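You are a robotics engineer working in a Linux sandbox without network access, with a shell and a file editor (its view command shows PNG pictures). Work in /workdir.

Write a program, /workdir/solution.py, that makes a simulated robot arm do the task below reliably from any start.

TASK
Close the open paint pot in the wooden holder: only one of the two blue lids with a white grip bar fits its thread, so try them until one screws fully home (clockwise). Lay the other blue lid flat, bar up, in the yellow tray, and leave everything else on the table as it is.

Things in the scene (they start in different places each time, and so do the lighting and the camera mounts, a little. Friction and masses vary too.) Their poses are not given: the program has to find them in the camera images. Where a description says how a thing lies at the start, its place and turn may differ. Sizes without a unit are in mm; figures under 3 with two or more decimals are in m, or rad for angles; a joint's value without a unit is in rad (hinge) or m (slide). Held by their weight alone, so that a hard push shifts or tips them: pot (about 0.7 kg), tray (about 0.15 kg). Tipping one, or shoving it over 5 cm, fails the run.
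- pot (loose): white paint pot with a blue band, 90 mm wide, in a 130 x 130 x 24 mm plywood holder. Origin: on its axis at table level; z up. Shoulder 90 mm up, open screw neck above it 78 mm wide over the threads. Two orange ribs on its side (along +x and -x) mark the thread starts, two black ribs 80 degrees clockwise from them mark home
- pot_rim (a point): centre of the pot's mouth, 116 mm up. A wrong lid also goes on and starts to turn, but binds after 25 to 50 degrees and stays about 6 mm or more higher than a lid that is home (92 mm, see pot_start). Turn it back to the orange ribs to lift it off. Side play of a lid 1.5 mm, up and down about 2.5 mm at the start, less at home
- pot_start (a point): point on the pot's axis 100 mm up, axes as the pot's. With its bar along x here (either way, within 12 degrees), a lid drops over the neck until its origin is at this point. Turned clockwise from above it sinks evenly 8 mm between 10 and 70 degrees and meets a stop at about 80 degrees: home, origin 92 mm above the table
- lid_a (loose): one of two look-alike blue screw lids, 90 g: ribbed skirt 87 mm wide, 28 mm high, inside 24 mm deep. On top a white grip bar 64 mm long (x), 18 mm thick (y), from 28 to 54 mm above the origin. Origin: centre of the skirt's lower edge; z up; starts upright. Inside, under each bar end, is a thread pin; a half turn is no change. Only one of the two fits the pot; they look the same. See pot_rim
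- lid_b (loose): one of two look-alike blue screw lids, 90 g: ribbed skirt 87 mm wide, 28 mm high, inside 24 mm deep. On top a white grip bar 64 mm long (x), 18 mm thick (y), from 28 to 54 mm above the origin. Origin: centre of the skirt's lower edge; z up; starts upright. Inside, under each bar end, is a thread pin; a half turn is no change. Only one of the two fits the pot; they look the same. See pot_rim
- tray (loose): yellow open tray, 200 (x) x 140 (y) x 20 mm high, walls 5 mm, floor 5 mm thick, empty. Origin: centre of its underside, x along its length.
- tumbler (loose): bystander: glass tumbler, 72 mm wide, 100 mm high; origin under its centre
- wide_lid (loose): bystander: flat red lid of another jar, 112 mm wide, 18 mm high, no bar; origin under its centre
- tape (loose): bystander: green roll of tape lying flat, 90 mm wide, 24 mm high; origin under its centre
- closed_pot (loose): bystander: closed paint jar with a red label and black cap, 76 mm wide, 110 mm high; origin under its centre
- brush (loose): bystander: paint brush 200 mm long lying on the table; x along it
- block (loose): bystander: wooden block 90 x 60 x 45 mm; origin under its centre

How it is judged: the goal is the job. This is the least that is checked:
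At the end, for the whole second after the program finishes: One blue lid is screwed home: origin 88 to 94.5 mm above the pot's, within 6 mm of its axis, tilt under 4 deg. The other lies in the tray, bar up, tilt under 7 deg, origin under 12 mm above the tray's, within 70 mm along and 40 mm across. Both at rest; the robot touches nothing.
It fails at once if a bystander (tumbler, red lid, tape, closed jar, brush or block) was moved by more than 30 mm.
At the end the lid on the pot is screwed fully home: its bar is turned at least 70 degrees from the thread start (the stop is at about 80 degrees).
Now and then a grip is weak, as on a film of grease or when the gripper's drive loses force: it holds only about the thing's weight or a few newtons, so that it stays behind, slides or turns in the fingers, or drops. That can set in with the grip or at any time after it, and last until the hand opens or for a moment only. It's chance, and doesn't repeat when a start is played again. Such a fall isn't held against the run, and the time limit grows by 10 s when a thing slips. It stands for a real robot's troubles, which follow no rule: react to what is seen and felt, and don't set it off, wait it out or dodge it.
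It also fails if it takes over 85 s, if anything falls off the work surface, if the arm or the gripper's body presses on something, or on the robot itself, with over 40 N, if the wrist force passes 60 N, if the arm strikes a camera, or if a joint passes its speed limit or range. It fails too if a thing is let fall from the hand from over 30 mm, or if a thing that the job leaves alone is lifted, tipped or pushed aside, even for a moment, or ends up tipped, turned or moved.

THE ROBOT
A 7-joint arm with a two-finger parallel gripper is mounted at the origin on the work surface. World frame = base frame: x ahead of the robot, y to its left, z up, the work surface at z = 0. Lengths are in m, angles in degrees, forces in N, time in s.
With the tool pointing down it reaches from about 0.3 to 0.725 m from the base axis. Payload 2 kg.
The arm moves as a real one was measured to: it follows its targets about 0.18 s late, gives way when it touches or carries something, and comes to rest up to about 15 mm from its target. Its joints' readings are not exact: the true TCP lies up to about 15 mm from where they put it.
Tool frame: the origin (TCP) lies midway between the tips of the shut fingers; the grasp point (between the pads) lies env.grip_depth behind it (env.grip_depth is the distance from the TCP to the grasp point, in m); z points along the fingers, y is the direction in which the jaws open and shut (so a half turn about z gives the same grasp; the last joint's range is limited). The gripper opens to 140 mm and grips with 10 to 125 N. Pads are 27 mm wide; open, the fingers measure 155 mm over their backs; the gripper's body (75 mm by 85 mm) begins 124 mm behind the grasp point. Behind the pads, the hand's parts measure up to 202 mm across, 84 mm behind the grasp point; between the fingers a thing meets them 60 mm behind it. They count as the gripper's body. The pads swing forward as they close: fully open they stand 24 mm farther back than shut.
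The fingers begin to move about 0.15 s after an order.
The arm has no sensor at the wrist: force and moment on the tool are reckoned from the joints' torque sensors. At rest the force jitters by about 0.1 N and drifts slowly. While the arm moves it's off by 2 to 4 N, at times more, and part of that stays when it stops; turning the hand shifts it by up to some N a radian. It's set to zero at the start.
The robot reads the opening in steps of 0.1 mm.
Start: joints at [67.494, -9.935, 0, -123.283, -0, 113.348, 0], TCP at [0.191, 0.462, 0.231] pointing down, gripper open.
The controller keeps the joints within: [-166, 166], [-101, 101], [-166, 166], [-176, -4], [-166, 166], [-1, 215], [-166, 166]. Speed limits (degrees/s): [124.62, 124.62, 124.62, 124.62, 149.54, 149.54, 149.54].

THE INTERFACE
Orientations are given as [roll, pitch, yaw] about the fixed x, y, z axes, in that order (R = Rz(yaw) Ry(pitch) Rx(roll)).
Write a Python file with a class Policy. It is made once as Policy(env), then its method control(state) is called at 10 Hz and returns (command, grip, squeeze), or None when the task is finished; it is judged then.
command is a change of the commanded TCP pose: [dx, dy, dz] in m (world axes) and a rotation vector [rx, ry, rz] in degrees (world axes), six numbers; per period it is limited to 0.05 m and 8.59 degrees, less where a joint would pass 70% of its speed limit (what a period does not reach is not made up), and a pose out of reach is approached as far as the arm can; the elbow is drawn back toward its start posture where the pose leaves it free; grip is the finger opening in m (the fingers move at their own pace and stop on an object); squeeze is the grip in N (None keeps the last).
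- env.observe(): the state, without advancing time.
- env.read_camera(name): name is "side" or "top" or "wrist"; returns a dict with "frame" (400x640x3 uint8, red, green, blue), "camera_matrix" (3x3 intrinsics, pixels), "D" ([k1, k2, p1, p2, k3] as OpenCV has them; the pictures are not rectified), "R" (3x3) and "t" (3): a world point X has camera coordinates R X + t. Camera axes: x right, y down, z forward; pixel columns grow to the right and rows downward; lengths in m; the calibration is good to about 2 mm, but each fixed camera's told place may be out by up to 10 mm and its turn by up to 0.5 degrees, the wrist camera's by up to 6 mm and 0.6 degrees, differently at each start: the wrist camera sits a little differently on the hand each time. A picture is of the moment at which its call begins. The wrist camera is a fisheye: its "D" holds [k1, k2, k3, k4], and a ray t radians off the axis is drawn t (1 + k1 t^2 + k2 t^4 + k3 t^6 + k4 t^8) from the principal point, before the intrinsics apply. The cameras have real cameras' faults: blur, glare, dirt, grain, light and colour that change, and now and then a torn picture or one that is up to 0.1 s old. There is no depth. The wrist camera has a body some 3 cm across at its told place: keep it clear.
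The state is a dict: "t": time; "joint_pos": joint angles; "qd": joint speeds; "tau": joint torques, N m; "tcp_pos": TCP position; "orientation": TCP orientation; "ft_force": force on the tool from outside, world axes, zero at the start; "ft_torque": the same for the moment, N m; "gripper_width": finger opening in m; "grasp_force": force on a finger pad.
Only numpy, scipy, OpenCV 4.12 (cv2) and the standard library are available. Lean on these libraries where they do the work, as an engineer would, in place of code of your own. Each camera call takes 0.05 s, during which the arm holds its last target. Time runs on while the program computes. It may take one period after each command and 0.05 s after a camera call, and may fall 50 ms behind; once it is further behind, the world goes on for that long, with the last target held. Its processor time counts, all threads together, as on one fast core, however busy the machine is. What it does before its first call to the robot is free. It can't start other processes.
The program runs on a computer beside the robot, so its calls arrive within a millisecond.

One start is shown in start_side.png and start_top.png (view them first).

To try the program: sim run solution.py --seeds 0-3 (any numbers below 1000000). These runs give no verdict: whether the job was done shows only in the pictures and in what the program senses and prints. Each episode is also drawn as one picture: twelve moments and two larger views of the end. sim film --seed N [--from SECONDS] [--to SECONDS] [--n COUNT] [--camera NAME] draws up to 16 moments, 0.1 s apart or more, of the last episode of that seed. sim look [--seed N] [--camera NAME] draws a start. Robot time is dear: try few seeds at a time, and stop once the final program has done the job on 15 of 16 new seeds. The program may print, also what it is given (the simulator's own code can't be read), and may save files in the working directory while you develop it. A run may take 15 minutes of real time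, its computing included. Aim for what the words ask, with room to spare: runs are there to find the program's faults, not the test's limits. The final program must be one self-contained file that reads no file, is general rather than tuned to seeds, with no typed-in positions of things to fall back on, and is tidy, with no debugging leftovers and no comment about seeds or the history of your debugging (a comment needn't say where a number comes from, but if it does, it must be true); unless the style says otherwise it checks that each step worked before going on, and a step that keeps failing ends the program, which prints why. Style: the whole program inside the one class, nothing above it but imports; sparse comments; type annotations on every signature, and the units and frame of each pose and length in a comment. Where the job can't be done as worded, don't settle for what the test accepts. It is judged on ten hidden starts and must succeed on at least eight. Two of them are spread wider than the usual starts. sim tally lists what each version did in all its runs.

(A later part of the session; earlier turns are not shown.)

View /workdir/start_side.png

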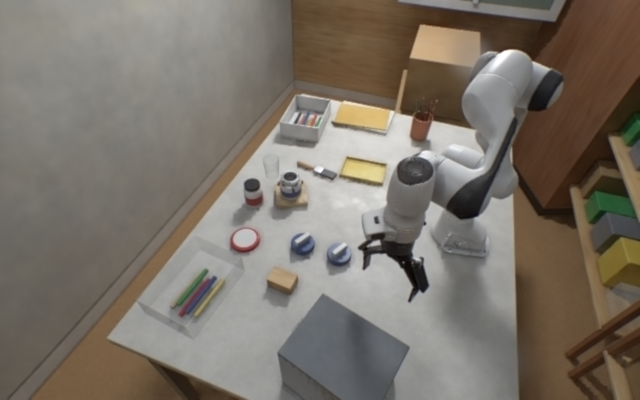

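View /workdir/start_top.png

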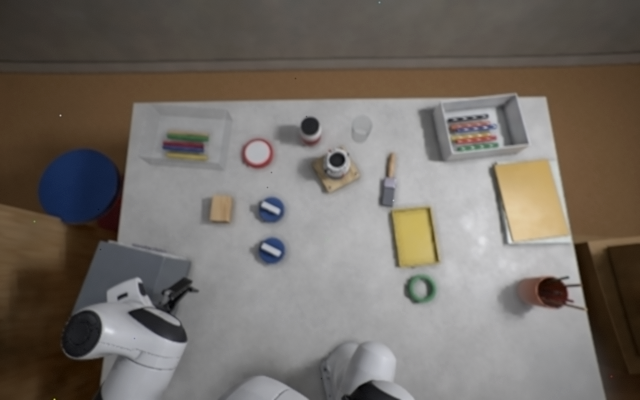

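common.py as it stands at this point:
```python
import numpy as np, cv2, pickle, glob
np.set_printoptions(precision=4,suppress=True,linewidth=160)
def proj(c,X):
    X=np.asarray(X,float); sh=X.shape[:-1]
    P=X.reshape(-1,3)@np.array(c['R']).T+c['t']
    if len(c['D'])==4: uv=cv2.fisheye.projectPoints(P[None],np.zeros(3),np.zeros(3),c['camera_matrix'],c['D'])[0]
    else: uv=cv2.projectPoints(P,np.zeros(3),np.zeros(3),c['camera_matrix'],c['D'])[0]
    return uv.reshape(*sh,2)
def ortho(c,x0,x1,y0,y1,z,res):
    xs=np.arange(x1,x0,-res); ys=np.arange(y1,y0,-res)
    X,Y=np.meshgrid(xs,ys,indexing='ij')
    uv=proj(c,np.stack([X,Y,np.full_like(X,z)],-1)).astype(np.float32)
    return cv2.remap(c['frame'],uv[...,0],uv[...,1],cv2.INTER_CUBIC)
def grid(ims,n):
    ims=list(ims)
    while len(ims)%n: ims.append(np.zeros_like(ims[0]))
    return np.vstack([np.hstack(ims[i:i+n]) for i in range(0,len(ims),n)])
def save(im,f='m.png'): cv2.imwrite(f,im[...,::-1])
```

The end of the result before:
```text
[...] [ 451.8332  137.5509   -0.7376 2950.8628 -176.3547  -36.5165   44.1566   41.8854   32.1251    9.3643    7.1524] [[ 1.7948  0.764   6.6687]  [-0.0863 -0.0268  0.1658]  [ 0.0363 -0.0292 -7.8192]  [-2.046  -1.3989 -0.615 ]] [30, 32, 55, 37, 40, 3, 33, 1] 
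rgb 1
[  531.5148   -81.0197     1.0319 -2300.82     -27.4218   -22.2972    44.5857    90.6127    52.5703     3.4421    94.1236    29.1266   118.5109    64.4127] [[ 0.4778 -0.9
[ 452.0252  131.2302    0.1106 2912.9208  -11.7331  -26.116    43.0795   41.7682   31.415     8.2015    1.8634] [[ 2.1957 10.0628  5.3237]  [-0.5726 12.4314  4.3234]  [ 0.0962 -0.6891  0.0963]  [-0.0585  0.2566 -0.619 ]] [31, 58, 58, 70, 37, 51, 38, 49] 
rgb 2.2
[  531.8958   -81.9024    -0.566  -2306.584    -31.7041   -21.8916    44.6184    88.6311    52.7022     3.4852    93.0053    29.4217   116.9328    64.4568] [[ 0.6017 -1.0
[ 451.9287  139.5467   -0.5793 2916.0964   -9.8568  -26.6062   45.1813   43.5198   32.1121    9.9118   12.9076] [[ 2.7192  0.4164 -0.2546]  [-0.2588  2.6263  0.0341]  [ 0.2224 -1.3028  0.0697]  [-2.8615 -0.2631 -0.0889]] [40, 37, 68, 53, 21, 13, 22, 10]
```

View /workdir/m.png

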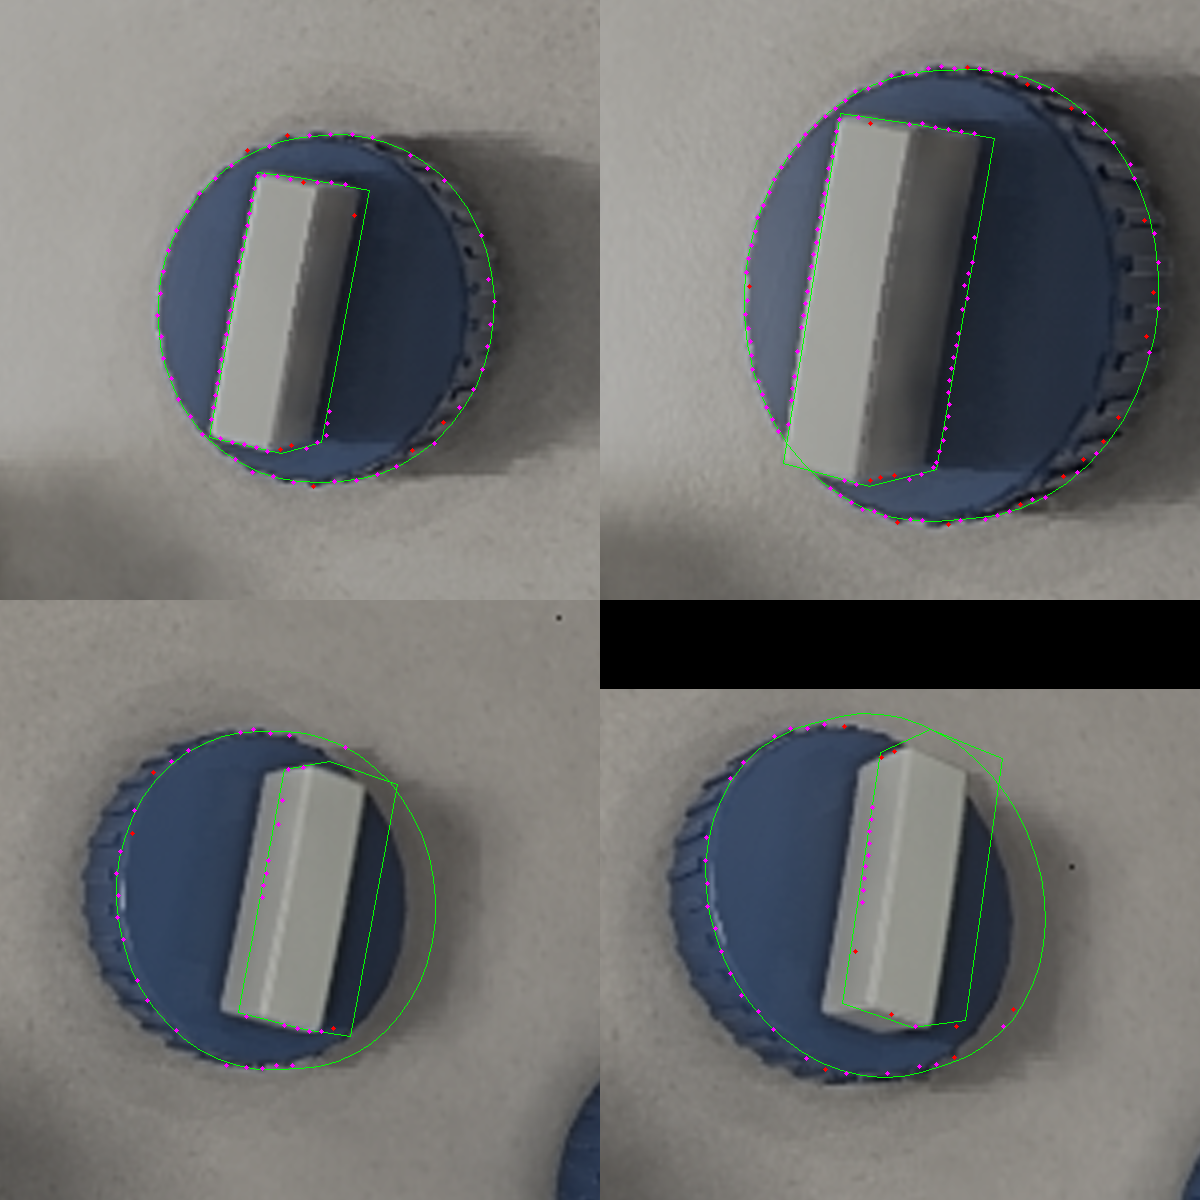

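```bash
cd /workdir; cat > solution.py <<'E'
from collections import deque
from typing import Any, Generator, NamedTuple, Optional, Sequence

import cv2
import numpy as np
from scipy.ndimage import gaussian_filter1d
from scipy.optimize import least_squares
from scipy.spatial.transform import Rotation


class Policy:
    """Tries the blue lids on the paint pot, screws one home and lays the other in the tray.

    Lengths are in m, angles in rad, forces in N and times in s. A pose is a 4x4 matrix, in the world
    (base) frame unless a comment says otherwise. A station is a hand pose in the world frame written
    as [x, y, z, tilt about x, tilt about y, yaw], the tilts counted from pointing straight down.
    """

    class View(NamedTuple):
        image: np.ndarray  # RGB, scaled so that the table is white (1, 1, 1)
        matrix: np.ndarray
        distortion: np.ndarray
        extrinsic: np.ndarray  # world frame -> camera frame
        hand: Optional[np.ndarray]  # hand pose when a wrist picture was taken

    class Setback(Exception):
        """A step did not work and may be tried again."""

    class Failure(Exception):
        """The job cannot go on."""

    Steps = Generator[np.ndarray, None, Any]
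    Part = tuple[np.ndarray, np.ndarray]  # corners of a convex body (m, own frame), colour of its inside

    BLUE = np.array([-1.0, 0.0, 1.0])
    WOOD = np.array([1.0, 0.0, -1.0])
    YELLOW = np.array([0.5, 0.5, -1.0])
    ORANGE = np.array([1.0, -1.0, 0.0])
    DARK = np.full(3, -1 / 3)
    DOWN = np.diag([1.0, -1.0, -1.0, 1.0])

    RIM_Z, START_Z, HOME_Z = 0.116, 0.100, 0.092  # m above the pot's origin
    GRIP_Z = 0.033  # TCP above a held lid's origin, m
    TRAVEL_Z = 0.185  # TCP above the table, m
    BAR, AJAR, OPEN = 0.018, 0.050, 0.140  # finger openings, m
    SQUEEZE = 70.0
    PRESS = 6.0
    LAG = 0.23
    TRIES = 4

    def __init__(self, env: Any) -> None:
        self.env = env
        self.state = env.observe()
        self.level = np.zeros(3)  # corrects the hand's reported tilt: rotation vector, axes turned with the arm
        self.told_mount = np.eye(4)  # tool frame -> camera frame, as told
        self.mount = np.eye(4)  # the same, corrected
        self.goal = self.station(self.hand())
        self.start = self.goal.copy()
        self.sent = self.goal.copy()
        self.trim = np.zeros(6)
        self.servo = np.ones(6)
        self.history = deque([(self.state["t"], self.goal.copy())], maxlen=10)
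        self.opening = self.OPEN
        self.held: Optional[np.ndarray] = None  # pose of the held lid, tool frame
        self.pot = np.eye(4)
        self.tray = np.eye(4)
        self.shift = np.zeros(3)

        # Outlines as the wrist camera sees them, m, each in the thing's own frame.
        self.lid_parts = [(np.vstack([self.ring(0.0430, 0.002), self.ring(0.0425, 0.028)]), self.BLUE),
                          (self.box((-0.0316, 0.0316), (-0.0086, 0.0086), (0.028, 0.054)), -self.BLUE)]
        self.pot_parts = [(self.box((-0.0645, 0.0645), (-0.0645, 0.0645), (0.0, 0.024)), self.WOOD),
                          (np.vstack([self.ring(0.0447, 0.024), self.ring(0.0447, 0.089)]), -self.WOOD),
                          (self.ring(0.0291, self.RIM_Z), self.DARK)]
        self.tray_parts = [(self.box((-0.1, 0.1), (-0.07, 0.07), (0.0, 0.02)), self.YELLOW)]
        self.steps = self.job()

    def control(self, state: dict) -> Optional[tuple[np.ndarray, float, float]]:
        self.state = state
        try:
            return next(self.steps), self.opening, self.SQUEEZE
        except StopIteration:
            print("Done: one lid is screwed home and the other lies in the tray.")
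        except self.Failure as failure:
            print(f"Stopped: {failure}")
        return None

    # ---- geometry ----

    @staticmethod
    def pose(position: Sequence[float] = (0, 0, 0), yaw: float = 0.0, tilt: Sequence[float] = (0, 0)) -> np.ndarray:
        pose = np.eye(4)
        pose[:3, :3] = (Rotation.from_rotvec([*tilt, 0]) * Rotation.from_rotvec([0, 0, yaw])).as_matrix()
        pose[:3, 3] = position
        return pose

    @staticmethod
    def yaw(pose: np.ndarray) -> float:
        return float(np.arctan2(pose[1, 0], pose[0, 0]))

    @staticmethod
    def tilt(pose: np.ndarray) -> float:
        return float(np.arcsin(min(1.0, np.hypot(pose[0, 2], pose[1, 2]))))

    @staticmethod
    def wrap(angle: float, around: float = 0.0, period: float = np.pi) -> float:
        return (angle - around + period / 2) % period - period / 2 + around

    @staticmethod
    def carry(pose: np.ndarray, points: np.ndarray) -> np.ndarray:
        return points @ pose[:3, :3].T + pose[:3, 3]

    @staticmethod
    def box(xs: Sequence[float], ys: Sequence[float], zs: Sequence[float]) -> np.ndarray:
        return np.array([[x, y, z] for x in xs for y in ys for z in zs])

    @staticmethod
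    def ring(radius: float, z: float, count: int = 72) -> np.ndarray:
        angles = np.arange(count) * 2 * np.pi / count
        return np.column_stack([radius * np.cos(angles), radius * np.sin(angles), np.full(count, z)])

    def station(self, hand: np.ndarray) -> np.ndarray:
        azimuth = np.arctan2(hand[1, 3], hand[0, 3])
        return np.array([*hand[:3, 3], hand[1, 2], -hand[0, 2], self.wrap(self.yaw(hand), azimuth, 2 * np.pi)])

    def levelled(self, reported: np.ndarray) -> np.ndarray:
        turn = Rotation.from_rotvec([0, 0, np.arctan2(reported[1, 3], reported[0, 3])])
        hand = reported.copy()
        hand[:3, :3] = Rotation.from_rotvec(turn.apply(self.level)).as_matrix() @ reported[:3, :3]
        return hand

    def hand(self) -> np.ndarray:
        reported = self.pose(self.state["tcp_pos"])
        reported[:3, :3] = Rotation.from_euler("xyz", self.state["orientation"], degrees=True).as_matrix()
        return self.levelled(reported)

    def pads(self, opening: float, margin: float = 0.0) -> list[np.ndarray]:
        """Corners of the two finger pads, m, tool frame."""
        tip = -0.024 * (opening / self.OPEN) ** 2
        return [self.box((-0.01285 - margin, 0.01285 + margin),
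                         (side * (opening / 2 - margin), side * (opening / 2 + 0.0065 + margin)),
                         (tip - 0.056, tip + margin)) for side in (-1, 1)]

    # ---- vision ----

    def snap(self, name: str = "wrist") -> View:
        shot = self.env.read_camera(name)
        extrinsic = self.pose(shot["t"])
        extrinsic[:3, :3] = shot["R"]
        image = shot["frame"].astype(np.float32)
        hand = None
        if name == "wrist":
            table = image[:240:4, ::4]
            hand = self.levelled(np.linalg.inv(extrinsic) @ self.told_mount)
            extrinsic = self.mount @ np.linalg.inv(hand)
        else:
            table = image[140:300:3, 200:440:3]
        image /= np.maximum(np.median(table.reshape(-1, 3), axis=0), 1.0)
        return self.View(image, np.asarray(shot["camera_matrix"]), np.asarray(shot["D"]), extrinsic, hand)

    def project(self, view: View, points: np.ndarray) -> np.ndarray:
        """World points (m) to pixels."""
        local = self.carry(view.extrinsic, points.reshape(1, -1, 3))
        projector = cv2.fisheye.projectPoints if len(view.distortion) == 4 else cv2.projectPoints
        pixels = projector(local, np.zeros(3), np.zeros(3), view.matrix, view.distortion)[0]
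        return pixels.reshape(*points.shape[:-1], 2)

    def colours(self, view: View, points: np.ndarray) -> np.ndarray:
        """Colours seen at a 2-D array of world points (m)."""
        pixels = self.project(view, points).astype(np.float32)
        return cv2.remap(view.image, pixels, None, cv2.INTER_LINEAR, borderValue=(1, 1, 1))

    @staticmethod
    def hue(colours: np.ndarray, axis: np.ndarray) -> np.ndarray:
        return (colours @ axis / (colours.mean(axis=-1) + 0.15)).astype(np.float32)

    def search(self, view: View, kind: str, centre: Sequence[float], reach: float) -> list[tuple[float, np.ndarray]]:
        """Scores and rough poses of likely lids, pots or trays, best first.

        They are sought within `reach` (m) along x and y of `centre` (m, world), with their origin at its height.
        """
        cell = 0.004
        span = np.arange(-int(reach / cell) - 30, int(reach / cell) + 31) * cell
        x, y = np.meshgrid(centre[0] + span, centre[1] + span, indexing="ij")
        u, v = np.mgrid[-30:31, -30:31] * cell
        radius = np.hypot(u, v)

        def plan(z: float) -> np.ndarray:
            return self.colours(view, np.dstack([x, y, np.full_like(x, centre[2] + z)]))

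        def mean(layer: np.ndarray, region: np.ndarray) -> np.ndarray:
            return cv2.filter2D(layer, -1, region / region.sum())[30:-30, 30:-30]

        def outside(angle: float, half_x: float, half_y: float) -> np.ndarray:
            c, s = np.cos(angle), np.sin(angle)
            return np.maximum(abs(c * u + s * v) - half_x, abs(c * v - s * u) - half_y)

        angles = np.radians(np.arange(0, 90 if kind == "pot" else 180, 10))
        if kind == "lid":
            top, bar = (np.clip(self.hue(plan(z), self.BLUE) / 0.4, 0, 1) for z in (0.026, 0.050))
            around = mean(top, (radius > 0.052) & (radius < 0.066))
            scores = [mean(top, (radius < 0.04) & (outside(a, 0.04, 0.016) > 0)) - around
                      - 0.5 * mean(bar, outside(a, 0.028, 0.007) < 0) for a in angles]
        elif kind == "tray":
            yellow = np.clip(self.hue(plan(0.012), self.YELLOW) / 0.35, 0, 1)
            edges = [outside(a, 0.1, 0.07) for a in angles]
            scores = [mean(yellow, e < 0) - mean(yellow, (e > 0.004) & (e < 0.02)) for e in edges]
        else:
            light = np.log(plan(self.RIM_Z).mean(axis=-1) + 0.1)
            mouth = np.clip(mean(light, (radius > 0.031) & (radius < 0.041)) - mean(light, radius < 0.024), 0, 0.8)
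            wood = np.clip(self.hue(plan(0.024), self.WOOD) / 0.25, 0, 1)
            edges = [outside(a, 0.065, 0.065) for a in angles]
            scores = [mouth / 0.8 * (mean(wood, (e < 0) & (radius > 0.054)) - mean(wood, (e > 0.004) & (e < 0.018)))
                      for e in edges]
        best, turn = np.max(scores, axis=0), np.argmax(scores, axis=0)
        found = []
        for _ in range(4):
            i, j = np.unravel_index(best.argmax(), best.shape)
            if best[i, j] < 0.1:
                break
            place = (x[i + 30, j + 30], y[i + 30, j + 30], centre[2])
            found.append((float(best[i, j]), self.pose(place, angles[turn[i, j]])))
            cv2.circle(best, (int(j), int(i)), 30 if kind == "tray" else 17, 0, -1)
        return found

    def hidden(self, view: View, lid: Optional[np.ndarray] = None) -> np.ndarray:
        """Mask of the pixels covered by the gripper, and by a lid at the given pose."""
        opening = self.state["gripper_width"]
        links = [self.box((-0.016, 0.03), (side * opening / 2, side * (opening / 2 + 0.09)), (-0.12, -0.062))
                 for side in (-1, 1)]
        bodies = [self.carry(view.hand, body) for body in self.pads(opening, 0.002) + links]
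        if lid is not None:
            bodies.append(self.carry(lid, np.vstack([self.ring(0.046, 0.0), self.ring(0.046, 0.028)])))
        mask = np.zeros(view.image.shape[:2], np.uint8)
        for body in bodies:
            cv2.fillConvexPoly(mask, cv2.convexHull(self.project(view, body).round().astype(np.int32)), 1)
        mask[350:] = 1
        return mask

    def outline(self, view: View, corners: np.ndarray, pose: np.ndarray) -> tuple[np.ndarray, np.ndarray]:
        """Points along a convex body's silhouette (m, own frame) and their outward normals in the picture."""
        pixels = self.project(view, self.carry(pose, corners))
        first = cv2.convexHull(pixels.astype(np.float32), returnPoints=False).ravel()
        second = np.roll(first, -1)
        sides = pixels[second] - pixels[first]
        lengths = np.linalg.norm(sides, axis=1)
        ends = np.cumsum(lengths)
        along = np.arange(1.5, ends[-1], 3.0)
        k = np.searchsorted(ends, along)
        back = ((ends[k] - along) / lengths[k])[:, None]
        return corners[first[k]] * back + corners[second[k]] * (1 - back), sides[k, ::-1] * [1, -1] / lengths[k, None]

    @staticmethod
    def edges(view: View, pixels: np.ndarray, normals: np.ndarray, colour: np.ndarray,
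              width: int) -> tuple[np.ndarray, np.ndarray]:
        """Offsets (pixels) along the normals at which `colour` ends, and whether it does."""
        steps = np.arange(-width - 2, width + 2.01, 0.5)
        rays = pixels[:, None] + steps[:, None] * normals[:, None]
        across = (normals[:, ::-1] * [1, -1])[:, None]
        profile = np.mean([cv2.remap(view.image, (rays + k * across).astype(np.float32), None, cv2.INTER_LINEAR,
                                     borderMode=cv2.BORDER_REPLICATE) for k in (-1, 0, 1)], axis=0)
        slope = -2 * gaussian_filter1d(profile, 1.6, axis=1, order=1)[:, 4:-4]
        slope /= profile.mean(axis=(1, 2), keepdims=True) + 0.05
        strength = slope @ colour
        present = strength.max(axis=1) > 0.025
        if width <= 2:  # colour is blurred in the pictures: brightness places the edge better
            strength = np.linalg.norm(slope, axis=2)
        peak = strength[:, 1:-1].argmax(axis=1) + 1
        a, b, c = (strength[np.arange(len(peak)), peak + k] for k in (-1, 0, 1))
        offsets = steps[peak + 4] + 0.25 * np.clip((a - c) / np.minimum(a - 2 * b + c, -1e-9), -1, 1)
        return offsets, present & (b >= a) & (b >= c)

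    def fit(self, view: View, parts: Sequence[Part], guess: np.ndarray, slack: Sequence[float], mask: np.ndarray,
            widths: Sequence[int] = (8, 4, 2, 2), pivot: float = 0.0) -> tuple[np.ndarray, float]:
        """Fits silhouettes to the picture; returns the pose and the share of the outline that agrees.

        `slack` holds the expected errors of `guess` in its own frame: three shifts (m), and three turns
        (rad) about the point `pivot` (m) up its z axis.
        """
        slack = np.asarray(slack)

        def posed(change: np.ndarray) -> np.ndarray:
            step = np.eye(4)
            step[:3, :3] = cv2.Rodrigues(change[3:] * slack[3:])[0]
            step[:3, 3] = change[:3] * slack[:3] + pivot * (np.array([0, 0, 1]) - step[:3, 2])
            return guess @ step

        def misses(change: np.ndarray) -> np.ndarray:
            return ((self.project(view, self.carry(posed(change), points)) - seen) * normals).sum(axis=1)

        change = np.zeros(6)
        for width in widths:
            matches, expected = [], 0
            for corners, colour in parts:
                points, normals = self.outline(view, corners, posed(change))
                pixels = self.project(view, self.carry(posed(change), points))
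                offsets, present = self.edges(view, pixels, normals, colour, width)
                cells = np.clip(pixels.round().astype(int), 0, np.array(mask.shape[::-1]) - 1)
                visible = (mask[cells[:, 1], cells[:, 0]] == 0) & (abs(cells - pixels) < 1).all(axis=1)
                expected += visible.sum()
                matches.append(np.hstack([points, normals, pixels + offsets[:, None] * normals])[visible & present])
            points, normals, seen = np.split(np.vstack(matches), [3, 5], axis=1)
            if len(points) < 20:
                return guess, 0.0
            scale = max(0.6, width / 3)

            def cost(change: np.ndarray) -> np.ndarray:
                miss = misses(change)
                return np.concatenate([np.sign(miss) * scale * np.sqrt(np.log1p((miss / scale) ** 2)), change])

            change = least_squares(cost, change, max_nfev=8, ftol=1e-3).x
        return posed(change), float((abs(misses(change)) < 1.0).sum() / expected)

    def calibrate(self) -> None:
        """Corrects the wrist camera's place on the hand from where it sees the open finger pads."""
        shot = self.env.read_camera("wrist")
        self.told_mount[:3, :3], self.told_mount[:3, 3] = shot["R"], shot["t"]
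        self.mount = self.told_mount = self.told_mount @ self.hand()
        parts = [(pad, self.DARK) for pad in self.pads(self.OPEN)]
        for _ in range(self.TRIES):
            view = self.snap()
            mask = np.zeros(view.image.shape[:2], np.uint8)
            mask[int(self.project(view, self.carry(view.hand, np.array([[-0.013, 0.07, -0.07]])))[0, 1]):] = 1
            fits = [self.fit(view, parts, view.hand @ self.pose((dx, 0, 0)), [0.004] * 3 + [1e-4, 1e-4, 0.007], mask,
                             (12, 6, 3, 3)) for dx in (-0.004, 0.0, 0.004)]
            seen, share = max(fits, key=lambda fit: fit[1])
            if share > 0.5:
                self.mount = self.mount @ np.linalg.inv(view.hand) @ seen
                return
        print("The finger pads were not found: using the wrist camera's told place.")

    def survey(self, kind: str, views: Sequence[View]) -> list[np.ndarray]:
        """Rough poses, likeliest first, from the top and side views."""
        found = [(score * weight, pose) for view, weight in zip(views, (1.0, 0.6))
                 for score, pose in self.search(view, kind, (0.4, 0.0, 0.0), 0.56)
                 if 0.28 < np.hypot(*pose[:2, 3]) < 0.77]
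        poses: list[np.ndarray] = []
        for _, pose in sorted(found, key=lambda item: -item[0]):
            if all(self.apart(pose, other) > 0.06 for other in poses):
                poses.append(pose)
        return poses

    @staticmethod
    def apart(a: np.ndarray, b: np.ndarray) -> float:
        return float(np.hypot(*(a[:2, 3] - b[:2, 3])))

    def see_held(self, view: View) -> np.ndarray:
        """Updates the held lid's pose in the hand and returns its pose in the world."""
        lid, share = self.fit(view, self.lid_parts, view.hand @ self.held, [0.003, 0.001, 0.002, 0.002, 0.002, 0.01],
                              self.hidden(view), pivot=0.04)
        if share > 0.4:
            self.held = np.linalg.inv(view.hand) @ lid
        return view.hand @ self.held

    def see_pot(self, view: View, lid: np.ndarray, turn_slack: float = 0.03) -> bool:
        """Updates the pot's pose from the parts that the held lid leaves in sight."""
        pot, share = self.fit(view, self.pot_parts[:2], self.pot, [0.003, 0.003, 0.001, 0.003, 0.003, turn_slack],
                              self.hidden(view, lid), pivot=0.09)
        if share > 0.4:
            self.pot = pot
        return share > 0.4

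    # ---- motion ----

    def tick(self) -> Steps:
        """Sends one command toward the goal; an integrator takes out the error that joint friction leaves."""
        now = self.state["t"]
        times, goals = (np.array(column) for column in zip(*self.history))
        due = np.array([np.interp(now - self.LAG + np.array([-0.1, 0, 0, 0.1]), times, column).mean()
                        for column in goals.T])
        error = due - self.station(self.hand())
        error[5] = self.wrap(error[5], 0.0, 2 * np.pi)
        limit = np.array([0.002] * 3 + [0.01] * 3)
        error = np.clip(error, -limit, limit) * self.servo
        self.trim += np.array([0.35, 0.35, 0.25, 0.2, 0.2, 0.2]) * error
        target = self.goal + self.trim + 0.5 * error
        turn = self.pose(yaw=target[5], tilt=target[3:5]) @ self.pose(yaw=self.sent[5], tilt=self.sent[3:5]).T
        command = np.concatenate([target[:3] - self.sent[:3], Rotation.from_matrix(turn[:3, :3]).as_rotvec(True)])
        self.sent = target
        self.history.append((self.env.observe()["t"], self.goal.copy()))
        yield command
        if self.held is not None and abs(self.state["gripper_width"] - self.BAR) > 0.004:
            raise self.Setback("the lid slipped in the fingers")

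    def wait(self, ticks: int) -> Steps:
        for _ in range(ticks):
            yield from self.tick()

    def move(self, station: Sequence[float], speed: float = 0.4) -> Steps:
        """Glides in a straight line to a station, at no more than `speed` (m/s)."""
        origin = self.goal.copy()
        change = np.asarray(station) - origin
        distance = np.linalg.norm(change[:3])
        swing = self.wrap(np.arctan2(station[1], station[0]) - np.arctan2(origin[1], origin[0]), 0.0, 2 * np.pi)
        turn = max(abs(change[5]), abs(change[5] - swing))
        duration = max(1.5 * distance / speed, np.sqrt(5 * distance), 1.5 * turn / 1.35, 0.1)
        ticks = int(np.ceil(duration * 10))
        for share in np.arange(1, ticks + 1) / ticks:
            self.goal = origin + change * share ** 2 * (3 - 2 * share)
            yield from self.tick()

    def rise(self, z: float) -> Steps:
        if self.goal[2] < z:
            yield from self.move([*self.goal[:2], z, *self.goal[3:]])

    def travel(self, place: Sequence[float], yaw: float, z: float = TRAVEL_Z) -> Steps:
        """Goes up, then across to `place` (x, y in m, world) with the TCP at height z (m)."""
        yield from self.rise(z)
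        yield from self.move([place[0], place[1], z, 0, 0, yaw])

    def settle(self, tolerance: float = 0.0015, ticks: int = 12) -> Steps:
        yield from self.wait(3)
        for _ in range(ticks):
            if np.linalg.norm(self.goal[:3] - self.state["tcp_pos"]) < tolerance:
                return
            yield from self.tick()

    def holding(self, lid: Sequence[float], yaw: float) -> np.ndarray:
        """The station that puts the held lid's origin at `lid` (m, world), with the hand upright at this yaw."""
        offset = self.carry(self.pose(yaw=yaw) @ self.DOWN, self.held[:3, 3])
        return np.array([*(np.asarray(lid) - offset), 0, 0, yaw])

    def lift_force(self) -> float:
        return float(self.state["ft_force"][2])

    def press(self, rest: float, force: float, step: float = 0.002) -> float:
        """Height change (m, at most `step`) that brings the upward force on the hand toward rest + force."""
        return float(np.clip(0.0003 * (self.lift_force() - rest - force), -step, step))

    def let_go(self) -> Steps:
        self.held = None
        self.opening = self.AJAR
        yield from self.wait(4)
        self.goal = self.station(self.hand())
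        self.trim = self.sent - self.goal
        self.history = deque([(self.state["t"], self.goal.copy())], maxlen=10)
        self.servo[:] = 1

    # ---- the job ----

    def find_pot(self, guesses: Sequence[np.ndarray]) -> Steps:
        """Measures the open pot from above; its axis also shows how the hand is really tilted."""
        for guess in guesses[:self.TRIES]:
            azimuth = np.arctan2(guess[1, 3], guess[0, 3])
            yield from self.travel(guess[:2, 3], azimuth, 0.2)
            yield from self.wait(4)
            for _ in range(self.TRIES):
                view = self.snap()
                for _, rough in self.search(view, "pot", guess[:3, 3], 0.06)[:1]:
                    pot, share = self.fit(view, self.pot_parts, rough, [0.01] * 3 + [0.02, 0.02, 0.1],
                                          self.hidden(view), (10, 6, 4, 2, 2), pivot=0.09)
                    ribs = [self.carry(pot @ self.pose(yaw=turn), self.box((-0.05, -0.048, 0.048, 0.05),
                                                                           (-0.001, 0.001), (0.09,)))
                            for turn in (0, np.pi / 2)]
                    orange = self.hue(self.colours(view, np.array(ribs)), self.ORANGE).mean(axis=1)
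                    if share > 0.55 and abs(orange[0] - orange[1]) > 0.08:
                        pot = pot @ self.pose(yaw=orange.argmax() * np.pi / 2)
                        lean = np.cross(pot[:3, 2], [0, 0, 1])
                        self.level = Rotation.from_rotvec([0, 0, -azimuth]).apply(lean)
                        tcp = view.hand[:3, 3]
                        place = tcp + Rotation.from_rotvec(lean).apply(pot[:3, 3] - tcp)
                        self.pot = self.pose(place, self.yaw(pot))
                        self.shift = place - guess[:3, 3]
                        return
                yield from self.tick()
        raise self.Failure("the open pot was not found")

    def see_lid(self, guess: np.ndarray, reach: float) -> Optional[np.ndarray]:
        view = self.snap()
        for _, rough in self.search(view, "lid", guess[:3, 3], reach)[:1]:
            lid, share = self.fit(view, self.lid_parts, rough, [0.005, 0.005, 0.004, 0.003, 0.003, 0.1],
                                  self.hidden(view), pivot=0.03)
            if share > 0.45:
                return lid
        return None

    def grasp(self, guess: np.ndarray) -> Steps:
        self.opening = 0.08
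        yaw = self.wrap(self.yaw(guess), np.arctan2(guess[1, 3], guess[0, 3]))
        yield from self.travel(guess[:2, 3], yaw)
        yield from self.wait(2)
        lid = self.see_lid(guess, 0.05)
        if lid is None:
            raise self.Setback("no lid was seen")
        yield from self.move([*lid[:2, 3], lid[2, 3] + 0.075, 0, 0, self.wrap(self.yaw(lid), yaw)])
        yield from self.settle(0.003)
        lid = self.see_lid(lid, 0.02)
        if lid is None:
            raise self.Setback("no lid was seen")
        self.opening = self.AJAR
        yield from self.move([*lid[:2, 3], lid[2, 3] + self.GRIP_Z, 0, 0, self.wrap(self.yaw(lid), yaw)], 0.1)
        yield from self.settle()
        self.opening = 0.0
        yield from self.wait(5)
        held = np.linalg.inv(self.hand()) @ lid
        self.held = self.pose((held[0, 3], 0, held[2, 3])) @ self.DOWN
        self.see_held(self.snap())
        yield from self.tick()

    def seat(self) -> Steps:
        """Lowers the held lid over the neck at the thread start."""
        azimuth = np.arctan2(self.pot[1, 3], self.pot[0, 3])
        yaw = self.wrap(self.yaw(self.pot), azimuth + np.radians(40))
        yield from self.travel(self.pot[:2, 3], yaw, 0.175)

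        def aim(height: float) -> np.ndarray:
            axis = self.carry(self.pot, np.array([0, 0, self.RIM_Z - 0.004]))
            return self.holding([*axis[:2], self.pot[2, 3] + height], self.wrap(self.yaw(self.pot), yaw))

        for height in (0.13, 0.122, 0.122, 0.122):
            yield from self.wait(3)
            view = self.snap()
            self.see_pot(view, self.see_held(view))
            yield from self.move(aim(height))
        yield from self.settle(0.0007, 20)
        rest = self.lift_force()
        self.servo[2] = 0
        for _ in range(30):
            self.goal[2] += self.press(rest, self.PRESS)
            yield from self.tick()
            if (self.hand() @ self.held)[2, 3] - self.pot[2, 3] < 0.105 and self.lift_force() - rest > 3:
                return rest
        raise self.Failure("the lid did not drop over the neck")

    def turned(self) -> float:
        """How far the held lid stands clockwise from the thread start, rad."""
        return self.wrap(self.yaw(self.pot) - self.yaw(self.hand() @ self.held), np.radians(45))

    def twist(self, step: float, centre: np.ndarray, rest: float) -> Steps:
        z = self.goal[2] + self.press(rest, self.PRESS) + step * 0.008 / np.radians(60) * 0.7
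        self.goal = self.holding(centre, self.goal[5] + step)
        self.goal[2] = z
        yield from self.tick()
        view = self.snap()
        self.see_pot(view, view.hand @ self.held, 0.1)

    def screw(self, rest: float) -> Steps:
        self.servo[:] = [0.3, 0.3, 0, 0, 0, 0]
        centre = (self.hand() @ self.held)[:3, 3]
        before = self.yaw(self.pot)
        for _ in range(34):
            yield from self.twist(-np.radians(3), centre, rest)
            if self.wrap(before - self.yaw(self.pot)) > np.radians(4):
                break
        for _ in range(3):
            yield from self.twist(0, centre, rest)
        if self.turned() > np.radians(70):
            return True
        for _ in range(30):
            yield from self.twist(np.radians(3), centre, rest)
            if self.turned() < np.radians(5):
                break
        yield from self.wait(3)
        self.servo[:] = 1
        yield from self.move([*self.goal[:2], self.goal[2] + 0.035, *self.goal[3:]], 0.05)
        return False

    def lay(self) -> Steps:
        azimuth = np.arctan2(self.tray[1, 3], self.tray[0, 3])
        yield from self.travel(self.tray[:2, 3], azimuth, 0.21)
        yield from self.wait(2)
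        view = self.snap()
        tray, share = self.fit(view, self.tray_parts, self.tray, [0.01, 0.01, 0.003, 0.003, 0.003, 0.1],
                               self.hidden(view, self.see_held(view)), (16, 8, 4, 2))
        if share > 0.4:
            self.tray = tray
        yield from self.move(self.holding(self.tray[:3, 3] + [0, 0, 0.018], azimuth))
        yield from self.wait(3)
        rest = self.lift_force()
        self.servo[2] = 0
        for _ in range(20):
            self.goal[2] += self.press(rest, 8)
            yield from self.tick()
            if self.lift_force() - rest > 4:
                break
        yield from self.let_go()

    def job(self) -> Steps:
        self.calibrate()
        views = [self.snap("top"), self.snap("side")]
        lids, pots, trays = (self.survey(kind, views) for kind in ("lid", "pot", "tray"))
        yield from self.find_pot(pots)
        self.tray = self.pose(self.shift) @ trays[0]
        closed = False
        for lid in lids[:2]:
            yield from self.grasp(self.pose(self.shift) @ lid)
            if not closed:
                rest = yield from self.seat()
                closed = yield from self.screw(rest)
                if closed:
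                    yield from self.let_go()
                    continue
            yield from self.lay()
        yield from self.rise(0.2)
E
cat > dev.py <<'E'
import sys; sys.path.insert(0,'/workdir')
import numpy as np, pickle, time, os, importlib.util, traceback, hashlib
sp=importlib.util.spec_from_file_location('sol','/workdir/solution.py'); sol=importlib.util.module_from_spec(sp); sp.loader.exec_module(sol)
class Env:
    def __init__(s,e): s.e=e; s.last=None
    def observe(s): return s.e.observe()
    def read_camera(s,n): s.last=s.e.read_camera(n); return s.last
class Policy(sol.Policy):
    def __init__(s,env):
        s.log=[]; s.fits=[]; s.tag=str(time.time_ns())[-9:]
        super().__init__(Env(env)); print('tag',s.tag)
    def phase(s):
        g=s.steps; n=[]
        while g is not None and hasattr(g,'gi_code'): n.append(g.gi_code.co_name); g=g.gi_yieldfrom
        return '/'.join(x for x in n if x not in('job','tick'))
    def fit(s,view,parts,guess,slack,mask,*a,**k):
        r=super().fit(view,parts,guess,slack,mask,*a,**k)
        s.fits.append(dict(t=s.state['t'],who=sys._getframe(1).f_code.co_name,frame=s.env.last['frame'],view=tuple(view)[1:],parts=parts,guess=guess,slack=slack,mask=np.packbits(mask),a=a,k=k,pose=r[0],share=r[1],w=s.state['gripper_width']))
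        return r
    def control(s,st):
        try: r=super().control(st)
        except Exception: traceback.print_exc(file=sys.stdout); r=None
        s.log.append(dict(st=st,ph=s.phase(),goal=s.goal.copy(),sent=s.sent.copy(),hand=s.hand(),sta=s.station(s.hand()),held=None if s.held is None else s.held.copy(),pot=s.pot.copy(),level=s.level.copy()))
        if r is None or (st['t']>83 and len(s.log)%5==0): pickle.dump((s.log,s.fits),open(f'/workdir/d/r_{s.tag}.pkl','wb'))
        return r
E
cat > tsurvey.py <<'E'
from common import *
import solution,time
class E:
    def __init__(s,d): s.d=d
    def observe(s): return s.d['st']
    def read_camera(s,n): return s.d[n][0]
for f in sorted(glob.glob('d/s0_*')):
    p=solution.Policy(E(pickle.load(open(f,'rb')))); t=time.process_time(); p.calibrate(); t1=time.process_time()
    m=np.linalg.inv(p.told_mount)@p.mount
    v=[p.snap('top'),p.snap('side')]
    s=''
    for k in ('lid','pot','tray'):
        s+=' | '+' '.join('(%.2f %.2f:%.2f)'%(*q[:2,3],sc) for sc,q in p.search(v[0],k,(.4,0,0),.56)[:3 if k=='lid' else 2])+' S '+' '.join('%.2f'%sc for sc,q in p.search(v[1],k,(.4,0,0),.56)[:3])
    print((m[:3,3]*1000).round(1),'%.2f %.2f'%(t1-t,time.process_time()-t1),s)
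E
python3 tsurvey.py
```

```text
[ 4.2 -1.1 -3.2] 0.06 4.93  | (0.36 0.28:0.85) (0.69 0.20:0.37) (0.72 0.55:0.27) S 0.69 0.51 0.22 | (0.50 -0.16:0.53) S  | (0.43 -0.38:0.75) (0.77 0.56:0.24) S 0.61 0.23 0.23
[ 4.8 -0.9 -0.1] 0.06 4.98  | (0.46 0.34:0.81) (0.63 0.26:0.77) (0.73 0.56:0.17) S 0.72 0.60 0.21 | (0.54 -0.14:0.59) (0.53 -0.38:0.17) S 0.21 | (0.48 -0.38:0.79) (0.77 0.56:0.28) S 0.65 0.25 0.21
[-0.6  0.3  3.2] 0.05 4.36  | (0.52 0.30:0.68) (0.43 0.15:0.67) (0.71 0.55:0.26) S 0.49 0.18 | (0.51 -0.06:0.63) (0.51 -0.34:0.10) S 0.14 0.14 | (0.46 -0.32:0.81) (0.51 -0.06:0.33) S 0.53 0.28 0.27
[ 3.   4.4 -2.1] 0.07 4.65  | (0.39 0.20:0.78) (0.62 0.28:0.77) (0.82 -0.45:0.39) S 0.52 0.38 0.26 | (0.57 0.10:0.57) (0.79 -0.46:0.15) S 0.44 | (0.63 -0.21:0.82) (0.77 -0.46:0.30) S 0.67 0.20 0.19
[ 0.4  0.4 -3.8] 0.08 5.30  | (0.42 0.16:0.83) (0.57 0.20:0.81) (0.72 0.55:0.29) S 0.47 0.41 0.21 | (0.55 -0.00:0.59) S 0.38 0.11 | (0.49 -0.27:0.76) (0.76 0.56:0.23) S 0.60 0.23 0.21
[-4.  -1.2  1.2] 0.06 4.56  | (0.33 0.29:0.87) (0.50 0.38:0.74) (0.83 -0.53:0.28) S 0.75 0.75 0.26 | (0.65 -0.11:0.50) (0.71 -0.50:0.15) S 0.30 | (0.51 -0.42:0.81) (0.64 0.56:0.24) S 0.74 0.18 0.17
[ 1.  -1.4 -5.6] 0.05 4.35  | (0.54 0.17:0.83) (0.54 0.35:0.73) (0.76 0.54:0.17) S 0.37 0.13 0.12 | (0.59 -0.05:0.63) S 0.17 | (0.61 -0.26:0.80) (0.76 0.56:0.26) S 0.64 0.18 0.18
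[ 2.   1.9 -2.2] 0.05 5.21  | (0.61 0.18:0.84) (0.43 0.24:0.82) (0.72 0.55:0.30) S 0.26 0.25 0.16 | (0.43 -0.02:0.66) S  | (0.41 -0.25:0.80) (0.78 -0.50:0.30) S 0.48 0.16 0.15
[ 1.1  1.6 -2.7] 0.05 4.40  | (0.60 0.34:0.83) (0.43 0.18:0.82) (0.71 0.55:0.21) S 0.48 0.41 0.17 | (0.58 0.06:0.64) (0.53 -0.38:0.14) S 0.19 | (0.49 -0.38:0.80) (0.76 0.56:0.27) S 0.27 0.21 0.16
[ 0.7 -2.3 -2.7] 0.09 5.52  | (0.61 0.16:0.79) (0.49 0.35:0.71) (0.73 0.56:0.19) S 0.76 0.41 0.19 | (0.56 -0.06:0.47) (0.73 -0.49:0.11) S 0.23 | (0.47 -0.27:0.84) (0.35 -0.26:0.21) S 0.77 0.36 0.20
[ 5.4 -2.1  0.9] 0.06 5.66  | (0.65 0.20:0.67) (0.50 0.28:0.62) (0.82 -0.54:0.15) S 0.30 0.26 0.20 | (0.51 -0.07:0.36) S 0.14 | (0.40 -0.38:0.71) (0.52 0.43:0.20) S 0.69 0.17 0.16
[-0.9  1.2 -5.4] 0.11 5.36  | (0.40 0.18:0.65) (0.51 0.40:0.56) (0.82 -0.46:0.27) S 0.77 0.55 0.29 | (0.58 -0.06:0.50) (0.79 -0.47:0.18) S 0.40 | (0.51 -0.25:0.89) (0.78 -0.49:0.23) S 0.66 0.23 0.20
[3.8 4.3 1.9] 0.07 4.96  | (0.41 0.28:0.77) (0.57 0.23:0.73) (0.72 0.55:0.28) S 0.53 0.44 0.17 | (0.54 0.08:0.56) S 0.21 | (0.44 -0.20:0.88) (0.76 0.56:0.23) S 0.34 0.27 0.20
[ 0.6 -3.2 -4. ] 0.08 4.47  | (0.56 0.32:0.82) (0.52 0.20:0.82) (0.73 0.56:0.19) S 0.60 0.40 0.26 | (0.51 0.04:0.67) (0.73 -0.50:0.10) S 0.36 0.16 | (0.64 -0.24:0.80) (0.79 -0.47:0.27) S 0.75 0.19 0.19
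[ 0.1  6.  -5. ] 0.05 5.34  | (0.48 0.36:0.83) (0.51 0.24:0.77) (0.83 -0.52:0.21) S 0.71 0.68 0.13 | (0.65 0.00:0.55) (0.72 -0.49:0.13) S  | (0.56 -0.21:0.85) (0.78 -0.48:0.32) S 0.73 0.22 0.18
[ 3.  -0.9 -2.4] 0.05 4.27  | (0.54 0.35:0.83) (0.47 0.21:0.83) (0.76 0.56:0.22) S 0.59 0.47 0.25 | (0.64 0.04:0.49) (0.72 -0.49:0.12) S 0.32 | (0.57 -0.18:0.81) (0.78 -0.48:0.28) S 0.74 0.20 0.19
[ 3.9  1.1 -4.2] 0.07 5.36  | (0.48 0.39:0.74) (0.49 0.22:0.73) (0.71 0.54:0.27) S 0.43 0.34 0.28 | (0.62 -0.03:0.51) (0.72 -0.51:0.14) S 0.33 | (0.58 -0.22:0.79) (0.78 -0.51:0.27) S 0.67 0.18 0.15
[-2.9  0.9 -5. ] 0.08 4.91  | (0.49 0.35:0.85) (0.62 0.13:0.84) (0.70 0.56:0.20) S 0.32 0.13 0.11 | (0.50 -0.07:0.58) S 0.11 | (0.50 -0.35:0.79) (0.76 -0.46:0.32) S 0.64 0.18 0.18
[ 4.2 -0.6 -5.3] 0.07 5.36  | (0.51 0.34:0.82) (0.59 0.25:0.77) (0.76 0.55:0.19) S 0.43 0.39 0.15 | (0.48 -0.08:0.51) (0.72 -0.48:0.15) S 0.24 | (0.42 -0.35:0.83) (0.96 -0.44:0.26) S 0.76 0.31 0.17
[ 1.5  3.4 -1. ] 0.05 4.39  | (0.49 0.20:0.72) (0.46 0.33:0.72) (0.77 0.56:0.23) S 0.40 0.39 0.20 | (0.46 -0.06:0.61) S 0.13 0.11 | (0.54 -0.26:0.88) (0.59 -0.56:0.27) S 0.70 0.20 0.20
```

```bash
cd /workdir; python3 - <<'E'
s=open('solution.py').read()
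s=s.replace('''        span = np.arange(-int(reach / cell) - 30, int(reach / cell) + 31) * cell
        x, y = np.meshgrid(centre[0] + span, centre[1] + span, indexing="ij")
''','''        half = int(reach / cell) + 30
        x, y = centre[0] - half * cell, centre[1] - half * cell
''')
s=s.replace('''            return self.colours(view, np.dstack([x, y, np.full_like(x, centre[2] + z)]))
''','''            rays = view.extrinsic[:3] @ np.array([[0, cell, x], [cell, 0, y], [0, 0, centre[2] + z], [0, 0, 1]])
            lens = cv2.fisheye if len(view.distortion) == 4 else cv2
            maps = lens.initUndistortRectifyMap(view.matrix, view.distortion, np.eye(3), np.linalg.inv(rays),
                                                (2 * half + 1, 2 * half + 1), cv2.CV_32FC1)
            return cv2.remap(view.image, *maps, cv2.INTER_LINEAR, borderValue=(1, 1, 1))
''')
s=s.replace("place = (x[i + 30, j + 30], y[i + 30, j + 30], centre[2])","place = (x + (i + 30) * cell, y + (j + 30) * cell, centre[2])")
open('solution.py','w').write(s)
E
python3 tsurvey.py | head -4; sim run dev.py --seeds 4
```

```text
[ 4.2 -1.1 -3.2] 0.09 2.98  | (0.36 0.28:0.85) (0.69 0.20:0.37) (0.72 0.55:0.27) S 0.69 0.51 0.22 | (0.50 -0.16:0.53) S  | (0.43 -0.38:0.75) (0.77 0.56:0.24) S 0.61 0.23 0.23
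[ 4.8 -0.9 -0.1] 0.07 3.00  | (0.46 0.34:0.81) (0.63 0.26:0.77) (0.73 0.56:0.17) S 0.72 0.60 0.21 | (0.54 -0.14:0.59) (0.53 -0.38:0.17) S 0.21 | (0.48 -0.38:0.79) (0.77 0.56:0.28) S 0.65 0.25 0.21
[-0.6  0.3  3.2] 0.11 2.47  | (0.52 0.30:0.68) (0.43 0.15:0.67) (0.71 0.55:0.26) S 0.49 0.18 | (0.51 -0.06:0.63) (0.51 -0.34:0.10) S 0.14 0.14 | (0.46 -0.32:0.81) (0.51 -0.06:0.33) S 0.53 0.28 0.27
[ 3.   4.4 -2.1] 0.05 2.97  | (0.39 0.20:0.78) (0.62 0.28:0.77) (0.82 -0.45:0.39) S 0.52 0.38 0.26 | (0.57 0.10:0.57) (0.79 -0.46:0.15) S 0.44 | (0.63 -0.21:0.82) (0.77 -0.46:0.30) S 0.67 0.20 0.19
seed 4: ran (21.88 s, 1.18 s of it while the program computed)
  peaks (forces smoothed over 0.04 s; joint_speed as a share of its limit): {'wrist_N': 16.19, 'joint_speed': 0.33}
  printed:
    tag 050564186
    Stopped: the lid did not drop over the neck
seed 4 drawn, picture: /workdir/pics/film_22_4.png
1 run
```

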